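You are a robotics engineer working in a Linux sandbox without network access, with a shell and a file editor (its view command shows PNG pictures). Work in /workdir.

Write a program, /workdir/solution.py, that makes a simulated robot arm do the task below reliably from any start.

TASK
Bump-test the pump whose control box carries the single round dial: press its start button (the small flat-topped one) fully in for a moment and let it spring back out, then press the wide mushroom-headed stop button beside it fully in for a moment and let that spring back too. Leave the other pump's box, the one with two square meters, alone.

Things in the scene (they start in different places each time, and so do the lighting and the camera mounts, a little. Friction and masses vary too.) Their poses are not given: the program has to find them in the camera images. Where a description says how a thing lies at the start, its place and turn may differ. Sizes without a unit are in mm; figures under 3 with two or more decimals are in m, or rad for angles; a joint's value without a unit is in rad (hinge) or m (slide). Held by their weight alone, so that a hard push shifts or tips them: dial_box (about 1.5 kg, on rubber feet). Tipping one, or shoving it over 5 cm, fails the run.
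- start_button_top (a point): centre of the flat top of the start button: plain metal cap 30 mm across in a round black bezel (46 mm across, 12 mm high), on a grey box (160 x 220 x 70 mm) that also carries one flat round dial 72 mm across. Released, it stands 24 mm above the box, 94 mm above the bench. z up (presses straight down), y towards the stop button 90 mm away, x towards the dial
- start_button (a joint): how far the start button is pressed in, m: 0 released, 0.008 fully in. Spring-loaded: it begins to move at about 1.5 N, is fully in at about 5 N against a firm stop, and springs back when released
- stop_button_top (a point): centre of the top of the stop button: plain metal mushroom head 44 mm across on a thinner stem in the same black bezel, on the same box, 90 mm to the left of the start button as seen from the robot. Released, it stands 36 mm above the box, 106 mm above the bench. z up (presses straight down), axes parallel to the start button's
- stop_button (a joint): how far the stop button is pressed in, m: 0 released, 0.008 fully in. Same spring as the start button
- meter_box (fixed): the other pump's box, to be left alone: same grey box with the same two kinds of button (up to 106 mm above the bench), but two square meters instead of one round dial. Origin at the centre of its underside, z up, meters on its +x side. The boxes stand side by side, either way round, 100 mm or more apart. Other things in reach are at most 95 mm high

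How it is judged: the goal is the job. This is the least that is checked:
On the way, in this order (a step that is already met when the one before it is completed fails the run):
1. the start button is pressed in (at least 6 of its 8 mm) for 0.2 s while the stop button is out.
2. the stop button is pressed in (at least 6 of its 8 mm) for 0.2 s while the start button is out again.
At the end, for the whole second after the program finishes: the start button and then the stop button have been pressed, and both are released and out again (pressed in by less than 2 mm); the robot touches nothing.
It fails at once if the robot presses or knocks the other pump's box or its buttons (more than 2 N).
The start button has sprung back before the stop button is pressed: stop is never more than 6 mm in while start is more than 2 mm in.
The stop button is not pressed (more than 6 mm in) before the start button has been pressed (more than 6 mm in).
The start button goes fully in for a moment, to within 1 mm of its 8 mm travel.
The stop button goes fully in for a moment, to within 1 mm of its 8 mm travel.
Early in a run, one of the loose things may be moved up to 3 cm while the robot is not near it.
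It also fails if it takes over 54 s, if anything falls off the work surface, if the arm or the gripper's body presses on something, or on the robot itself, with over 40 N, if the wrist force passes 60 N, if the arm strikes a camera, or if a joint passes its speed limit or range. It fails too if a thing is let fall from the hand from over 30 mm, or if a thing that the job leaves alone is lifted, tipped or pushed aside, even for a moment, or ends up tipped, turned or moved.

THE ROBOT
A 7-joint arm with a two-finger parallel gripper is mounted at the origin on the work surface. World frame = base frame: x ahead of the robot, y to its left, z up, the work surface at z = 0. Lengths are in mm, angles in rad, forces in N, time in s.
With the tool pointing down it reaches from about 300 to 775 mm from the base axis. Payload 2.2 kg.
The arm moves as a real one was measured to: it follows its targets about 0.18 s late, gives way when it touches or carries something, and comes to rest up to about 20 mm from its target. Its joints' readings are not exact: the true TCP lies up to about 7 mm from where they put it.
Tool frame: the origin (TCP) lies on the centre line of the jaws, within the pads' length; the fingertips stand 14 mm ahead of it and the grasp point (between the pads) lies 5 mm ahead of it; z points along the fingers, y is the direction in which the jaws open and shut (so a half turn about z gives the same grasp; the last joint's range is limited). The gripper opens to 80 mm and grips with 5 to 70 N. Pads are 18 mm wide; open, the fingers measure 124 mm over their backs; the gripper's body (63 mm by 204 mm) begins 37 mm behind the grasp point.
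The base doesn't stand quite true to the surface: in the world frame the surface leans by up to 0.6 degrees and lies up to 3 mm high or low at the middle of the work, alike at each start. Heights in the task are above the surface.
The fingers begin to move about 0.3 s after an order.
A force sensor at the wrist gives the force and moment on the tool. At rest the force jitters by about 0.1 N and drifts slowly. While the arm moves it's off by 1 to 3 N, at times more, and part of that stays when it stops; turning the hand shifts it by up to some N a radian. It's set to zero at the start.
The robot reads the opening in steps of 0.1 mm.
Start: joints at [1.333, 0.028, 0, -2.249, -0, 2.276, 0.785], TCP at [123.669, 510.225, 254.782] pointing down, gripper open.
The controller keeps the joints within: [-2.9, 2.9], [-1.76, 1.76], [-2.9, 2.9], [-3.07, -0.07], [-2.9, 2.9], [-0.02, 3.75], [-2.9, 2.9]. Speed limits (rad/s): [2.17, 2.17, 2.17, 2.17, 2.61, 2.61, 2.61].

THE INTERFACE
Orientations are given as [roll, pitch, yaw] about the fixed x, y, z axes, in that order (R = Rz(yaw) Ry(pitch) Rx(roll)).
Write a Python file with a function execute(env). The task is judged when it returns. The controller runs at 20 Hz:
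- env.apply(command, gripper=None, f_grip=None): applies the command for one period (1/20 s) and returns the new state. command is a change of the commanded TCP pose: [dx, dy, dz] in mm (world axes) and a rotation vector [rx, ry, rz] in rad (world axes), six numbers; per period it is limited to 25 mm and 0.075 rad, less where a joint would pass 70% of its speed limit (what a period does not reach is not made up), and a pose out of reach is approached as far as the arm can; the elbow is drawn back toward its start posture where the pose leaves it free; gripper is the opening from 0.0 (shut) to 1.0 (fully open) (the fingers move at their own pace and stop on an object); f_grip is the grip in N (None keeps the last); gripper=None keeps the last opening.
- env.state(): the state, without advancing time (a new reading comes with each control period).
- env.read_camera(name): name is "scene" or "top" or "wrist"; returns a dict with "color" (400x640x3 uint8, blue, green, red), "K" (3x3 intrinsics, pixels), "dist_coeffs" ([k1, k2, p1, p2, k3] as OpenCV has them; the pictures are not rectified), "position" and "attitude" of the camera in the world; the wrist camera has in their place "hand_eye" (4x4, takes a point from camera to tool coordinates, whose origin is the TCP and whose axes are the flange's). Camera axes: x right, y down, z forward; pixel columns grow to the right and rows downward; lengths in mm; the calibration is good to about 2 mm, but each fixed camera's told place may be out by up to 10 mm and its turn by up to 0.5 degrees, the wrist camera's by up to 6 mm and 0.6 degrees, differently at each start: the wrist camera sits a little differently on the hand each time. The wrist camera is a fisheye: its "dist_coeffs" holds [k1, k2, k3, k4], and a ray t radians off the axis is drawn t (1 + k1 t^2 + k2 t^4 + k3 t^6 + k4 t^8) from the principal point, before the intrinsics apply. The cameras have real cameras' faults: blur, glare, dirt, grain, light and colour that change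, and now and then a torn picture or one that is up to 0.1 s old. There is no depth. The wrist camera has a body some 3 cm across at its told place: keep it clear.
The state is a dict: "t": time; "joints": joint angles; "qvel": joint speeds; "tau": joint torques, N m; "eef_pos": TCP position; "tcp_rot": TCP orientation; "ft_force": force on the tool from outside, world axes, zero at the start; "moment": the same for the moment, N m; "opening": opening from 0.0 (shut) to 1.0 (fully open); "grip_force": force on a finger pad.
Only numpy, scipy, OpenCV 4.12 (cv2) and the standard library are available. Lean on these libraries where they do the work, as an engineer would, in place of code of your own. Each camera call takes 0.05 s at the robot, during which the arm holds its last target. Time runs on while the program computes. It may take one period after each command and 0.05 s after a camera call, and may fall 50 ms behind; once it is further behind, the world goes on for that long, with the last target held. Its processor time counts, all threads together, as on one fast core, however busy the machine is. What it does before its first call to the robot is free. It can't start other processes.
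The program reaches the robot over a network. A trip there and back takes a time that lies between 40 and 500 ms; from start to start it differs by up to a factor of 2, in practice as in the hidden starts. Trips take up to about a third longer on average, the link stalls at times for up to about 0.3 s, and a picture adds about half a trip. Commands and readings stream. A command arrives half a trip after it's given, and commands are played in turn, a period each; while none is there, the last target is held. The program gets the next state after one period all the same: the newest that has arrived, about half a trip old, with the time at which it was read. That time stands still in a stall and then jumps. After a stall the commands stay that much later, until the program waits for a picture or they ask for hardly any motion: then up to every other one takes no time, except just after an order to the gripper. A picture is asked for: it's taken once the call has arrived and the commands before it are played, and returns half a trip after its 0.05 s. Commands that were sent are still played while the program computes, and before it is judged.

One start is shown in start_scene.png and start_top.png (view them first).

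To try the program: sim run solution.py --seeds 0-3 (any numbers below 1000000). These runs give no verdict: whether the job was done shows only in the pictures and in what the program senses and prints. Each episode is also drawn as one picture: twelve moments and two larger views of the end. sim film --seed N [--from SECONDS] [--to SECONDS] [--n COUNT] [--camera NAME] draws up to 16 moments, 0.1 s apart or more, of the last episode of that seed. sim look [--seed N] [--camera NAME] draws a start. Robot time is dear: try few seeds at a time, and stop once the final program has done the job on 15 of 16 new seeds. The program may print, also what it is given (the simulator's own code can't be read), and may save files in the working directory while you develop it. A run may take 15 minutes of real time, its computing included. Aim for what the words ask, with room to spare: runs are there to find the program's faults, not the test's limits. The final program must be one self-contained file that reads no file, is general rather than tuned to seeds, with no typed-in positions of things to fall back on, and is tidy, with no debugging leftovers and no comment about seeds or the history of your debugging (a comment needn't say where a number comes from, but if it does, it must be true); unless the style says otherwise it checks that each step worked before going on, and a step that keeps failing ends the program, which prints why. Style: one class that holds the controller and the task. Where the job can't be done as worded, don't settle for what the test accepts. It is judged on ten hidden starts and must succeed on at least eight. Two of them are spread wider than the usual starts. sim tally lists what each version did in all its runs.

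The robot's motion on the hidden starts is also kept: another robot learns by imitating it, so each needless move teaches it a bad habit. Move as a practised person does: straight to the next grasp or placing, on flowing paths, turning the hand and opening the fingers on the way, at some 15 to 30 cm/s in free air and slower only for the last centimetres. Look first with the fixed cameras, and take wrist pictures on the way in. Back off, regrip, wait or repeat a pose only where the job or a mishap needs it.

View /workdir/start_scene.png

View /workdir/start_top.png

```bash
cd /workdir; ls -la; sim --help; sim run --help; sim look --help; python3 -V; nproc
```

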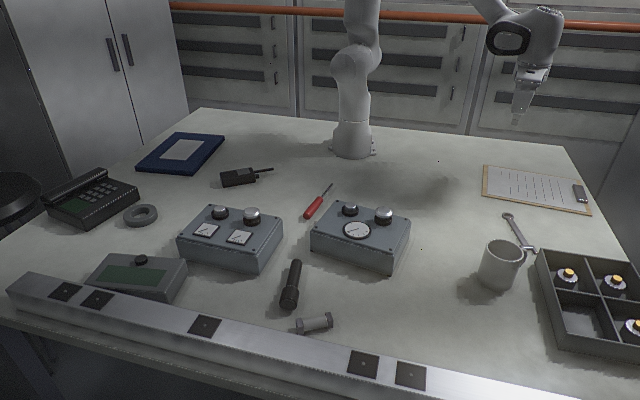

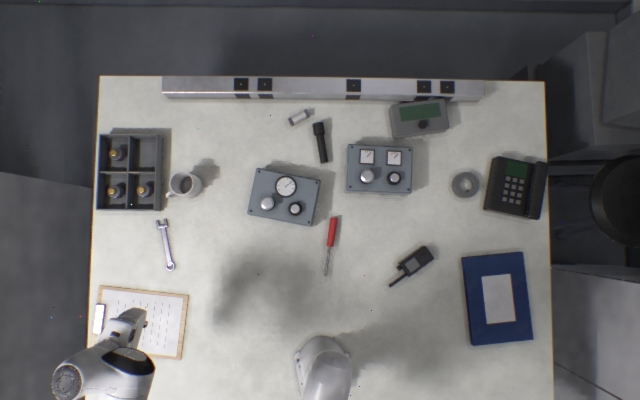

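```text
total 652
drwxr-xr-x  3 agent agent   4096 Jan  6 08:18 .
drwxr-xr-x 23 root  root    4096 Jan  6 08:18 ..
drwxr-xr-x  2 agent agent   4096 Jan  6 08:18 pics
-rw-r--r--  1 agent agent 374629 Jan  1  1970 start_scene.png
-rw-r--r--  1 agent agent 276186 Jan  1  1970 start_top.png
usage: sim [-h] {run,look,film,tally} ...

positional arguments:
  {run,look,film,tally}

options:
  -h, --help            show this help message and exit
usage: sim run [-h] [--seeds SEEDS] [--film] program

positional arguments:
  program

options:
  -h, --help     show this help message and exit
  --seeds SEEDS
  --film
usage: sim look [-h] [--seed SEED] [--camera CAMERA]

options:
  -h, --help       show this help message and exit
  --seed SEED
  --camera CAMERA
Python 3.13.15
4
```

```bash
cd /workdir; mkdir -p d; cat > grab.py <<'E'
import numpy as np, cv2, pickle, time, os
def execute(env):
    out={}
    s=env.state(); print(s)
    for n in ("top","scene","wrist"):
        c=env.read_camera(n); out[n]=c
        print(n,env.state()['t'],{k:np.round(v,3).tolist() for k,v in c.items() if k!='color'})
    out['s']=s
    i=len(os.listdir('d'))
    pickle.dump(out,open(f'd/g{i}_{os.getpid()}.pkl','wb'))
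E
sim run grab.py --seeds 0-1; ls d pics; sim look --seed 2 --camera top; sim tally
```

```text
seed 0: ran (2.63 s)
  peaks (forces smoothed over 0.04 s; joint_speed as a share of its limit): {'wrist_N': 0.03, 'joint_speed': 0.0}
  printed:
    {'t': 0.0, 'joints': array([ 1.33289660e+00,  3.52309584e-02,  1.06631168e-04, -2.24826072e+00,
           -1.46079795e-07,  2.27632798e+00,  7.85406885e-01]), 'qvel': array([-2.04781288e-03, -9.32119139e-04, -1.90795608e-03, -1.30779528e-04,
            7.74584108e-04,  3.69978283e-03,  5.55029797e-05]), 'tau': array([ 2.65502138e-02, -3.05129341e+01,  6.60993509e-02,  2.14670786e+01,
            4.70196177e-01,  2.48497999e+00,  5.15593842e-02]), 'eef_pos': array([123.57000119, 509.82271147, 251.00433616]), 'tcp_rot': array([-3.14158908,  0.0071637 ,  1.3329934 ]), 'ft_force': array([0., 0., 0.]), 'moment': array([-0.00202664, -0.0013109 , -0.00304838]), 'grip_force': 0.0, 'opening': 1.0006211180124223}
    top 0.2667 {'K': [[363.125, 0.0, 321.375], [0.0, 362.15, 206.908], [0.0, 0.0, 1.0]], 'dist_coeffs': [-0.052, 0.054, 0.0, 0.001, -0.018], 'position': [431.628, 1.709, 1229.624], 'attitude': [-3.073, 0.001, -1.581]}
    scene 0.7833 {'K': [[386.422, 0.0, 321.1], [0.0, 386.561, 199.578], [0.0, 0.0, 1.0]], 'dist_coeffs': [0.009, -0.057, -0.0, 0.0, 0.038], 'position': [1291.986, 210.058, 664.34], 'attitude': [-2.183, -0.013, 1.816]}
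    wrist 1.175 {'K': [[419.3, 0.0, 319.5], [0.0, 419.0, 199.5], [0.0, 0.0, 1.0]], 'dist_coeffs': [-0.012, 0.0, 0.0, 0.0], 'hand_eye': [[-0.0, -0.948, -0.319, 68.227], [1.0, 0.0, -0.001, 19.394], [0.001, -0.319, 0.948, -79.501], [0.0, 0.0, 0.0, 1.0]]}
seed 1: ran (2.38 s)
  peaks (forces smoothed over 0.04 s; joint_speed as a share of its limit): {'wrist_N': 0.03, 'joint_speed': 0.0}
  printed:
    {'t': 0.0, 'joints': array([ 1.33290083e+00,  3.52348425e-02,  1.00720590e-04, -2.24826494e+00,
            1.05116614e-06,  2.27633919e+00,  7.85398508e-01]), 'qvel': array([-0.00175683, -0.00019313,  0.00188848,  0.00159066,  0.00102437,
            0.00218935,  0.00062559]), 'tau': array([ 2.71633119e-02, -3.05083721e+01,  6.82924862e-02,  2.14725092e+01,
            4.74259977e-01,  2.48673213e+00,  5.14879550e-02]), 'eef_pos': array([123.57082989, 509.82284752, 251.0014503 ]), 'tcp_rot': array([-3.14158832,  0.00716059,  1.33299933]), 'ft_force': array([0., 0., 0.]), 'moment': array([ 0.00300817, -0.00688256,  0.00203628]), 'grip_force': 0.0, 'opening': 1.0006211180124223}
    top 0.2417 {'K': [[363.125, 0.0, 321.375], [0.0, 362.15, 206.908], [0.0, 0.0, 1.0]], 'dist_coeffs': [-0.052, 0.054, 0.0, 0.001, -0.018], 'position': [409.146, 13.742, 1247.504], 'attitude': [-3.063, 0.008, -1.591]}
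    scene 0.6167 {'K': [[386.422, 0.0, 321.1], [0.0, 386.561, 199.578], [0.0, 0.0, 1.0]], 'dist_coeffs': [0.009, -0.057, -0.0, 0.0, 0.038], 'position': [1296.579, 189.93, 622.085], 'attitude': [-2.162, -0.012, 1.782]}
    wrist 0.975 {'K': [[419.3, 0.0, 319.5], [0.0, 419.0, 199.5], [0.0, 0.0, 1.0]], 'dist_coeffs': [-0.012, 0.0, 0.0, 0.0], 'hand_eye': [[-0.0, -0.948, -0.319, 68.227], [1.0, 0.0, -0.001, 19.4], [0.001, -0.319, 0.948, -79.506], [0.0, 0.0, 0.0, 1.0]]}
2 run
d:
g0_861.pkl
g1_860.pkl

pics:
picture: /workdir/pics/look_1.png
version 1, grab.py: 2 runs, on seeds 0-1; peak wrist force 0 N, highest fall 0 mm, largest shift of a thing to be left alone 0 mm
The program as it stands hasn't run.
```

```bash
cd /workdir; for s in 2 3 4 5 6 7 8 9 10 11 12 13; do for c in top scene; do p=$(sim look --seed $s --camera $c | awk '{print $2}'); cp $p d/look_${c}_$s.png; done; done; ls pics | head -3; python3 -c "
import cv2,numpy as np,pickle,glob
for c in ('top','scene'):
  im=[cv2.imread(f'd/look_{c}_{s}.png') for s in range(2,14)]
  print(im[0].shape)
  cv2.imwrite(f'd/m_{c}.png',np.vstack([np.hstack(im[i:i+3]) for i in range(0,12,3)]))
g=[pickle.load(open(f,'rb')) for f in sorted(glob.glob('d/g*.pkl'))]
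cv2.imwrite('d/m.png',np.vstack([np.hstack([x[n]['color'] for n in ('top','scene','wrist')]) for x in g]))
"
```

View /workdir/d/m_top.png

View /workdir/d/m_scene.png

View /workdir/d/m.png

```text
look_1.png
look_10.png
look_11.png
(400, 640, 3)
(400, 640, 3)
```

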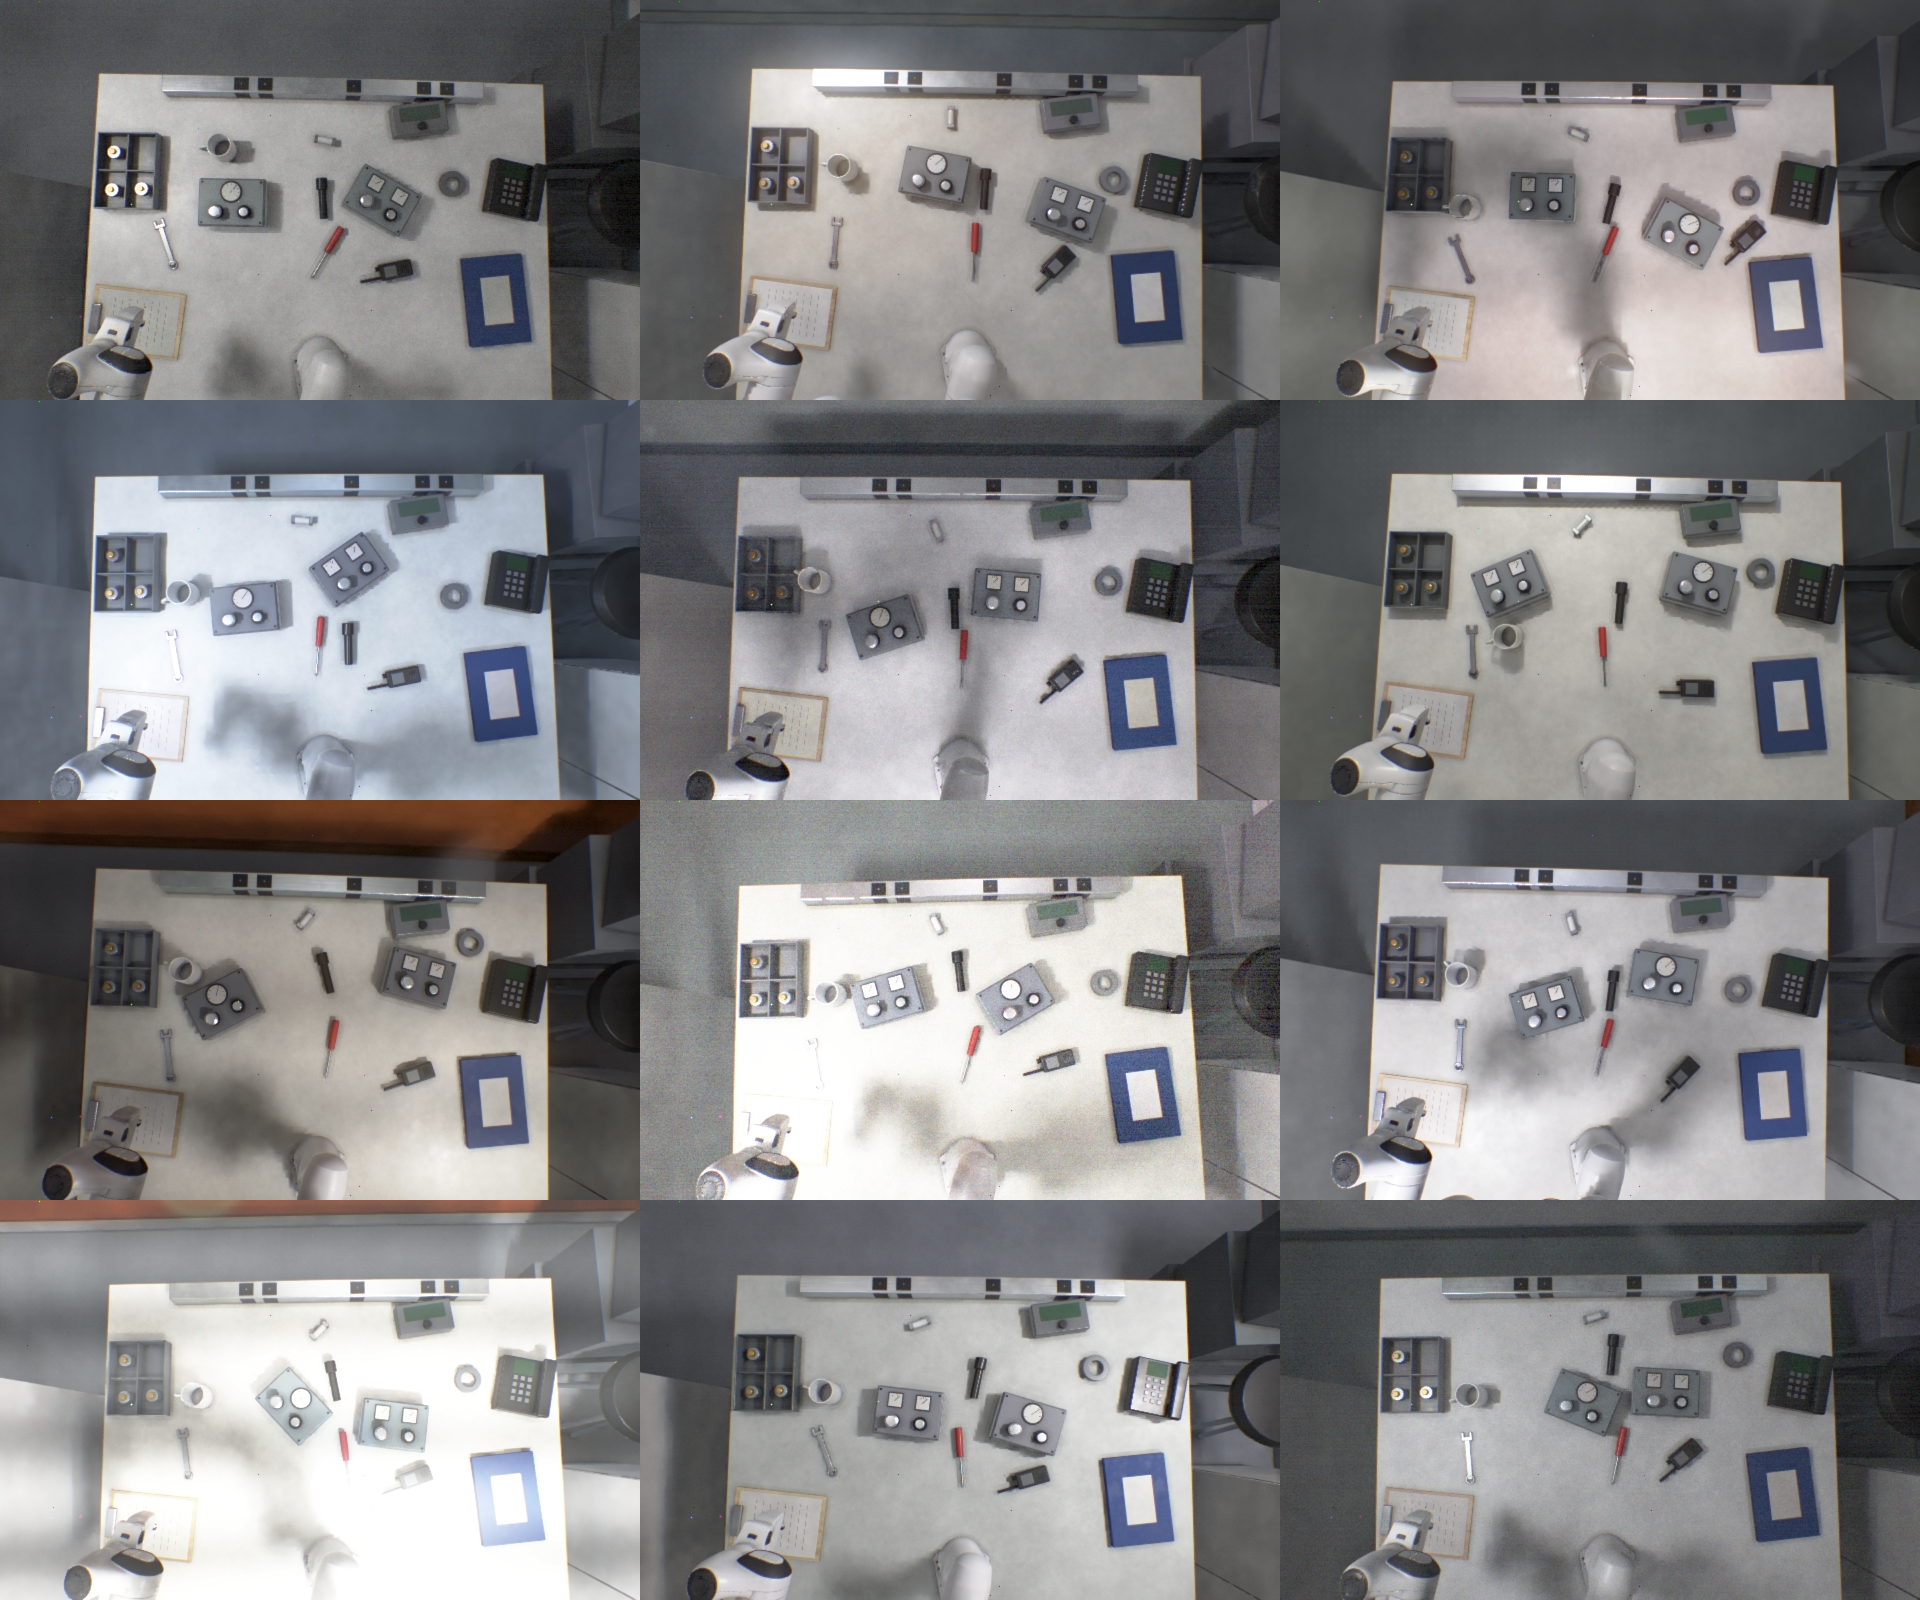

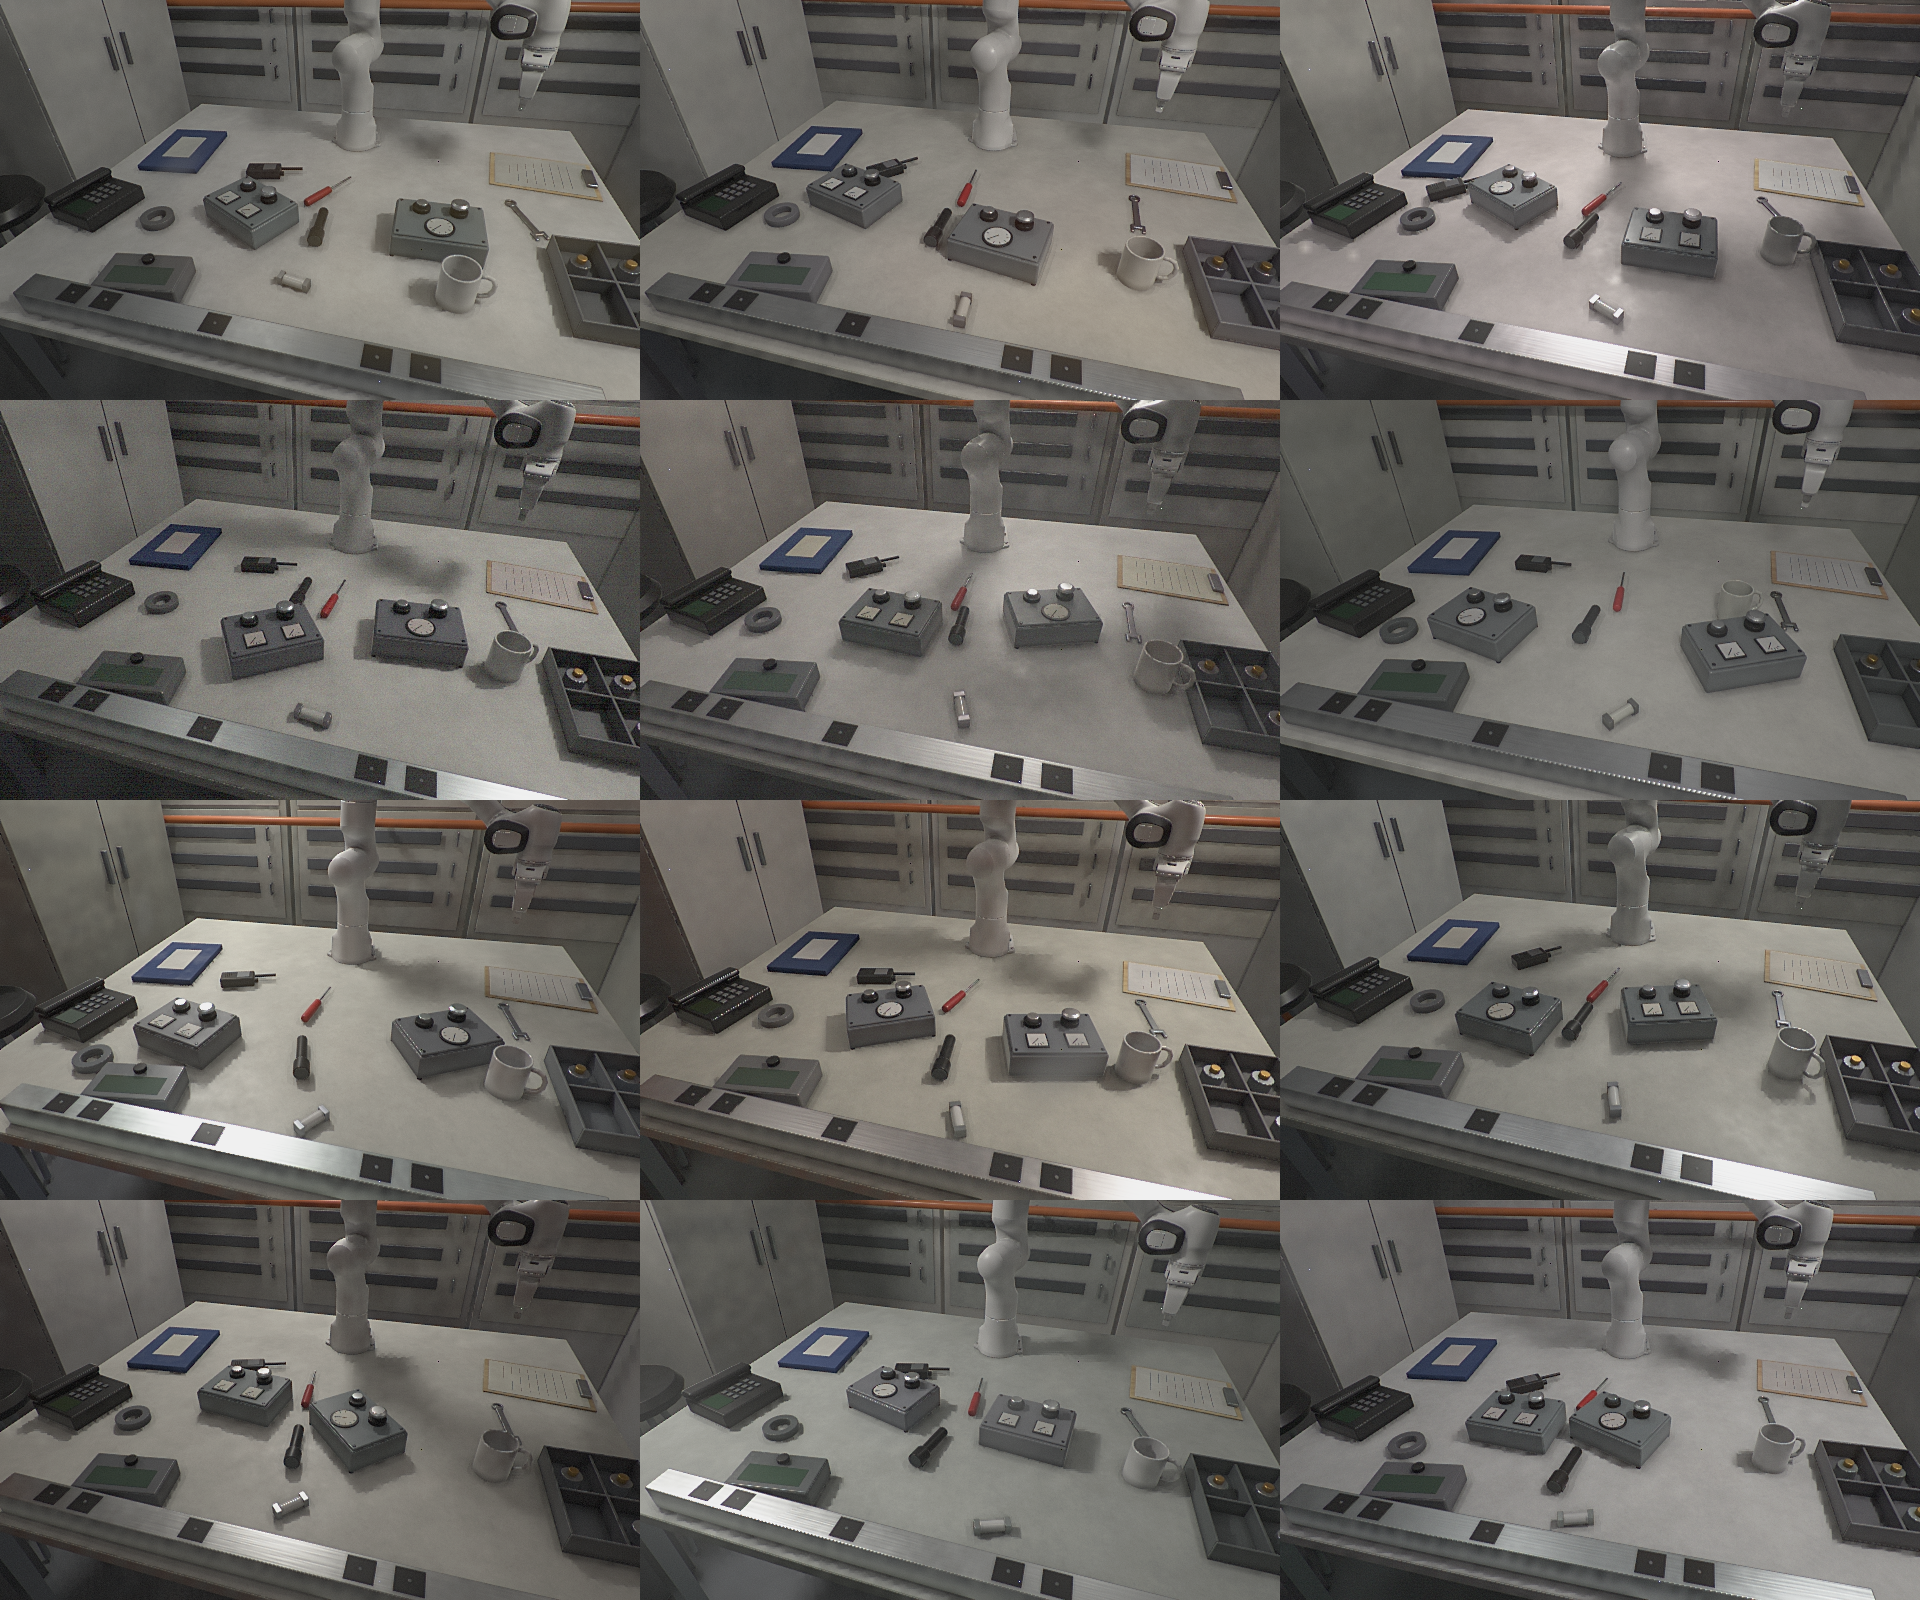

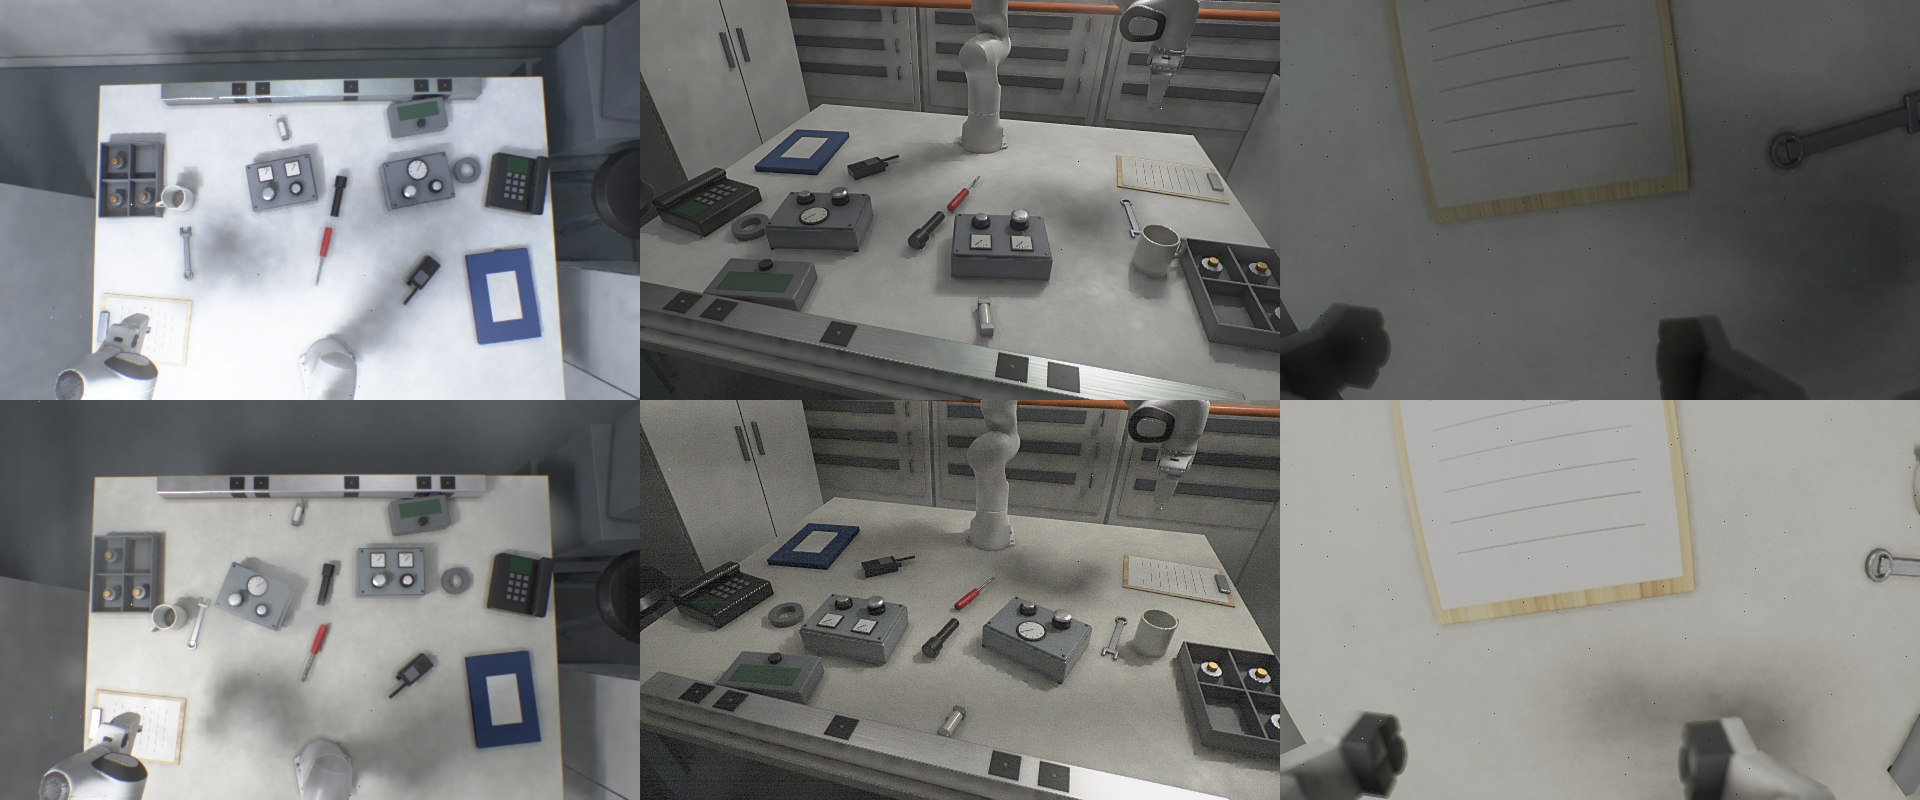

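```bash
cd /workdir; cat > r.py <<'E'
import cv2,numpy as np,pickle,glob
from scipy.spatial.transform import Rotation as R
g=[pickle.load(open(f,'rb')) for f in sorted(glob.glob('d/g*.pkl'))]
rows=[]
for x in g:
  for n in ('top','scene'):
    c=x[n]; X,Y=np.meshgrid(np.arange(700,380,-.6),np.arange(450,-450,-.6),indexing='ij')
    P=np.stack([X,Y,X*0+74],-1).reshape(-1,3)
    pc=(P-c['position'])@R.from_euler('xyz',c['attitude']).as_matrix()
    uv=cv2.projectPoints(pc,np.zeros(3),np.zeros(3),np.array(c['K']),np.array(c['dist_coeffs']))[0].reshape(*X.shape,2).astype('f4')
    rows.append(cv2.remap(c['color'],uv,None,cv2.INTER_CUBIC))
cv2.imwrite('d/m.png',np.vstack(rows))
E
python3 r.py
```

View /workdir/d/m.png

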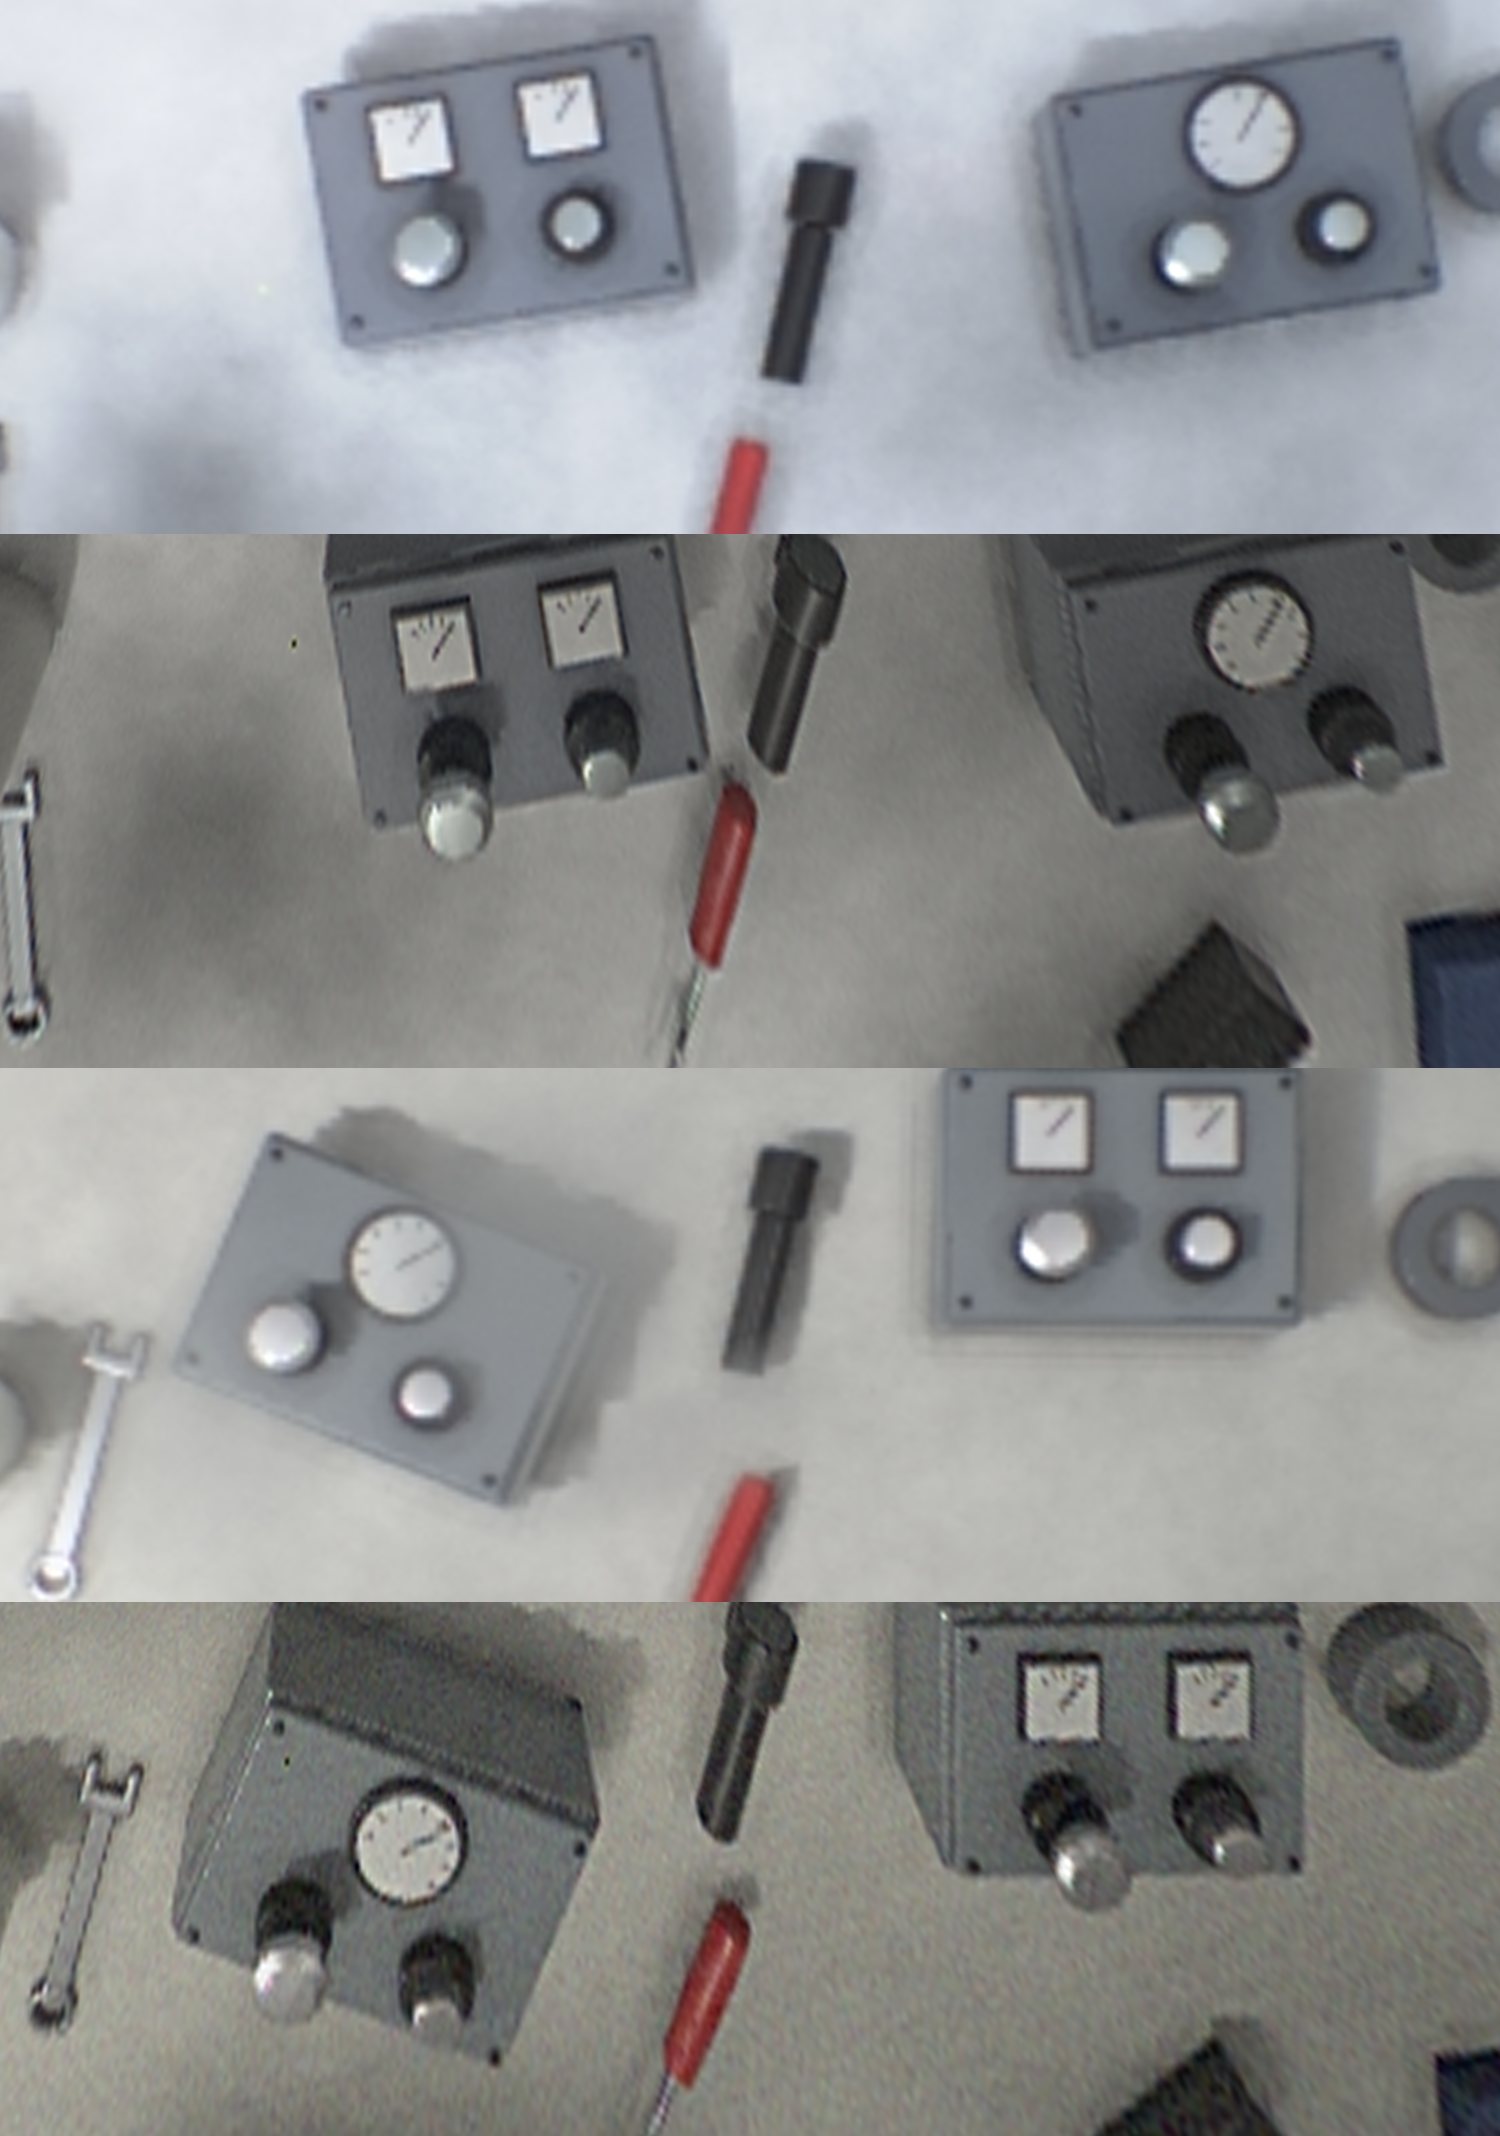

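```bash
cd /workdir; for s in $(seq 14 49); do p=$(sim look --seed $s --camera top | awk '{print $2}'); cp $p d/look_top_$s.png; done
cat > vis.py <<'E'
import cv2,numpy as np
from scipy.spatial.transform import Rotation as R
def project(cam,P):
    pc=(P-cam['p'])@cam['R']
    x,y=pc[...,0]/pc[...,2],pc[...,1]/pc[...,2]
    f=cv2.fisheye.projectPoints if cam['fish'] else cv2.projectPoints
    return f(pc.reshape(-1,1,3),np.zeros(3),np.zeros(3),cam['K'],cam['d'])[0].reshape(*P.shape[:-1],2)
def fixed(c):
    return dict(img=cv2.cvtColor(c['color'],cv2.COLOR_BGR2GRAY).astype('f4'),K=np.array(c['K']),d=np.array(c['dist_coeffs']),p=np.array(c['position']),R=R.from_euler('xyz',c['attitude']).as_matrix(),fish=False)
def template(kind,mm):
    x,y=np.meshgrid(np.arange(-74,74.1,.5),np.arange(-100,100.1,.5),indexing='ij')
    t=np.full(x.shape,.45,'f4')
    def disc(cx,cy,r,v): t[np.hypot(x-cx,y-cy)<r]=v
    if kind=='dial':
        disc(35,0,36,.1);disc(35,0,32,.9)
    else:
        for s in (-45,45):
            d=np.maximum(abs(x-38),abs(y-s)); t[d<26]=.1; t[d<22]=.9
    disc(-30,-45,23,.1);disc(-30,-45,15,.7);disc(-30,45,24,.2);disc(-30,45,20,.7)
    t=cv2.GaussianBlur(t,None,4)
    k=int(mm*2); return t[::k,::k].copy()
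def coarse(cam,mm=4):
    xs=np.arange(250,850,mm);ys=np.arange(-560,560,mm)
    X,Y=np.meshgrid(xs,ys,indexing='ij')
    uv=project(cam,np.stack([X,Y,X*0+76.],-1)).astype('f4')
    im=cv2.remap(cam['img'],uv,None,cv2.INTER_LINEAR)
    out={}
    for kind in ('dial','meter'):
        t=template(kind,mm); n=63; best=[]
        for a in range(-90,91,6):
            c=((t.shape[1]-1)/2,(t.shape[0]-1)/2)
            M=cv2.getRotationMatrix2D(c,a,1); M[:,2]+=np.array([n//2,n//2])-c
            T=cv2.warpAffine(t,M,(n,n),borderMode=cv2.BORDER_REPLICATE); m=cv2.warpAffine(np.ones_like(t),M,(n,n),flags=0)
            best.append(np.nan_to_num(cv2.matchTemplate(im,T,cv2.TM_CCOEFF_NORMED,mask=m),posinf=0))
        b=np.array(best); k,i,j=np.unravel_index(b.argmax(),b.shape)
        b2=b.max(0).copy(); b2[max(0,i-20):i+20,max(0,j-20):j+20]=0
        out[kind]=(int(xs[i+n//2]),int(ys[j+n//2]),int(-90+6*k),round(float(b.max()),2),round(float(b2.max()),2))
    return out
if __name__=='__main__':
    import pickle,glob,time
    cv2.setNumThreads(1)
    g=pickle.load(open(sorted(glob.glob('d/g*.pkl'))[0],'rb'))['top']
    for s in range(2,50):
        g['color']=cv2.imread(f'd/look_top_{s}.png'); t=time.time();print(s,coarse(fixed(g)),round(time.time()-t,2))
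E
python3 vis.py
```

```text
2 {'dial': (526, 320, -6, 0.64, 0.38), 'meter': (522, -176, -30, 0.82, 0.4)} 0.38
3 {'dial': (614, 112, -12, 0.78, 0.4), 'meter': (486, -328, -18, 0.83, 0.44)} 0.39
4 {'dial': (410, -244, -30, 0.81, 0.41), 'meter': (542, 220, -6, 0.74, 0.36)} 0.4
5 {'dial': (502, 276, 6, 0.75, 0.4), 'meter': (626, -72, 36, 0.88, 0.37)} 0.37
6 {'dial': (442, 276, 18, 0.66, 0.41), 'meter': (538, -128, -6, 0.86, 0.44)} 0.37
7 {'dial': (578, -304, -18, 0.81, 0.44), 'meter': (590, 328, 18, 0.77, 0.43)} 0.37
8 {'dial': (518, 348, 24, 0.77, 0.43), 'meter': (594, -304, -18, 0.77, 0.38)} 0.37
9 {'dial': (526, -156, 30, 0.86, 0.32), 'meter': (538, 268, 12, 0.72, 0.35)} 0.37
10 {'dial': (598, -184, -12, 0.81, 0.39), 'meter': (502, 204, 18, 0.83, 0.49)} 0.38
11 {'dial': (510, 116, -48, 0.73, 0.41), 'meter': (438, -216, -6, 0.73, 0.36)} 0.39
12 {'dial': (442, -200, -18, 0.76, 0.37), 'meter': (486, 196, -6, 0.82, 0.39)} 0.38
13 {'dial': (518, 84, -24, 0.76, 0.4), 'meter': (546, -192, -6, 0.81, 0.48)} 0.38
14 {'dial': (506, -280, 18, 0.8, 0.38), 'meter': (662, 172, 6, 0.87, 0.4)} 0.41
15 {'dial': (498, 272, -18, 0.86, 0.35), 'meter': (554, -276, 12, 0.64, 0.4)} 0.38
16 {'dial': (410, 356, 12, 0.86, 0.33), 'meter': (510, -124, -12, 0.86, 0.44)} 0.38
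17 {'dial': (470, 184, -18, 0.71, 0.37), 'meter': (506, -244, -6, 0.79, 0.35)} 0.38
18 {'dial': (442, -260, -18, 0.77, 0.33), 'meter': (610, 248, -12, 0.82, 0.33)} 0.38
19 {'dial': (542, -204, 12, 0.71, 0.38), 'meter': (490, 368, 24, 0.85, 0.36)} 0.38
20 {'dial': (610, -292, 0, 0.75, 0.44), 'meter': (478, 320, 6, 0.85, 0.5)} 0.38
21 {'dial': (622, 344, 6, 0.74, 0.44), 'meter': (470, -140, -30, 0.89, 0.43)} 0.4
22 {'dial': (574, -196, 6, 0.79, 0.38), 'meter': (582, 80, 18, 0.81, 0.48)} 0.4
23 {'dial': (594, 280, -30, 0.84, 0.37), 'meter': (638, -120, -12, 0.7, 0.49)} 0.4
24 {'dial': (486, -296, 6, 0.85, 0.4), 'meter': (458, 288, -24, 0.65, 0.37)} 0.39
25 {'dial': (594, 212, -12, 0.78, 0.38), 'meter': (618, -344, 12, 0.71, 0.42)} 0.39
26 {'dial': (598, 192, -6, 0.89, 0.36), 'meter': (490, -312, -12, 0.81, 0.44)} 0.39
27 {'dial': (570, -188, -30, 0.78, 0.38), 'meter': (562, 268, 12, 0.77, 0.48)} 0.39
28 {'dial': (670, 176, -18, 0.81, 0.37), 'meter': (410, -108, 12, 0.87, 0.44)} 0.39
29 {'dial': (538, 152, 6, 0.78, 0.41), 'meter': (398, -196, -18, 0.86, 0.48)} 0.38
30 {'dial': (542, 276, -6, 0.85, 0.39), 'meter': (502, -100, 12, 0.8, 0.37)} 0.38
31 {'dial': (574, -316, 6, 0.75, 0.45), 'meter': (514, 220, 0, 0.84, 0.56)} 0.38
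32 {'dial': (650, -80, -12, 0.8, 0.39), 'meter': (482, 308, 24, 0.59, 0.44)} 0.38
33 {'dial': (582, -196, 6, 0.84, 0.43), 'meter': (506, 348, 12, 0.81, 0.49)} 0.37
34 {'dial': (650, 144, -30, 0.8, 0.37), 'meter': (462, -188, -12, 0.77, 0.42)} 0.39
35 {'dial': (558, -144, 30, 0.8, 0.45), 'meter': (422, 196, 18, 0.78, 0.35)} 0.38
36 {'dial': (554, 352, 0, 0.83, 0.37), 'meter': (498, -204, 18, 0.84, 0.47)} 0.39
37 {'dial': (610, -260, 24, 0.82, 0.52), 'meter': (638, 244, -42, 0.69, 0.35)} 0.39
38 {'dial': (698, 196, -6, 0.79, 0.43), 'meter': (622, -176, -6, 0.77, 0.4)} 0.4
39 {'dial': (578, -280, -6, 0.57, 0.39), 'meter': (498, 340, 6, 0.79, 0.39)} 0.38
40 {'dial': (566, -268, -30, 0.88, 0.38), 'meter': (622, 148, -12, 0.82, 0.39)} 0.39
41 {'dial': (722, 164, 18, 0.44, 0.41), 'meter': (566, -288, 12, 0.75, 0.46)} 0.38
42 {'dial': (706, 288, -6, 0.73, 0.36), 'meter': (450, -116, 6, 0.82, 0.45)} 0.38
43 {'dial': (606, 92, 6, 0.83, 0.43), 'meter': (542, -260, -30, 0.83, 0.47)} 0.38
44 {'dial': (462, 284, 42, 0.81, 0.41), 'meter': (518, -276, 6, 0.86, 0.42)} 0.38
45 {'dial': (550, 264, -30, 0.86, 0.41), 'meter': (450, -316, -6, 0.82, 0.53)} 0.39
46 {'dial': (554, 188, -12, 0.78, 0.38), 'meter': (546, -236, 6, 0.79, 0.42)} 0.39
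47 {'dial': (638, 344, 12, 0.75, 0.4), 'meter': (566, -348, -18, 0.84, 0.45)} 0.39
48 {'dial': (590, 252, -6, 0.77, 0.4), 'meter': (486, -232, -30, 0.85, 0.46)} 0.37
49 {'dial': (494, 208, -18, 0.83, 0.45), 'meter': (518, -308, -12, 0.86, 0.46)} 0.37
```

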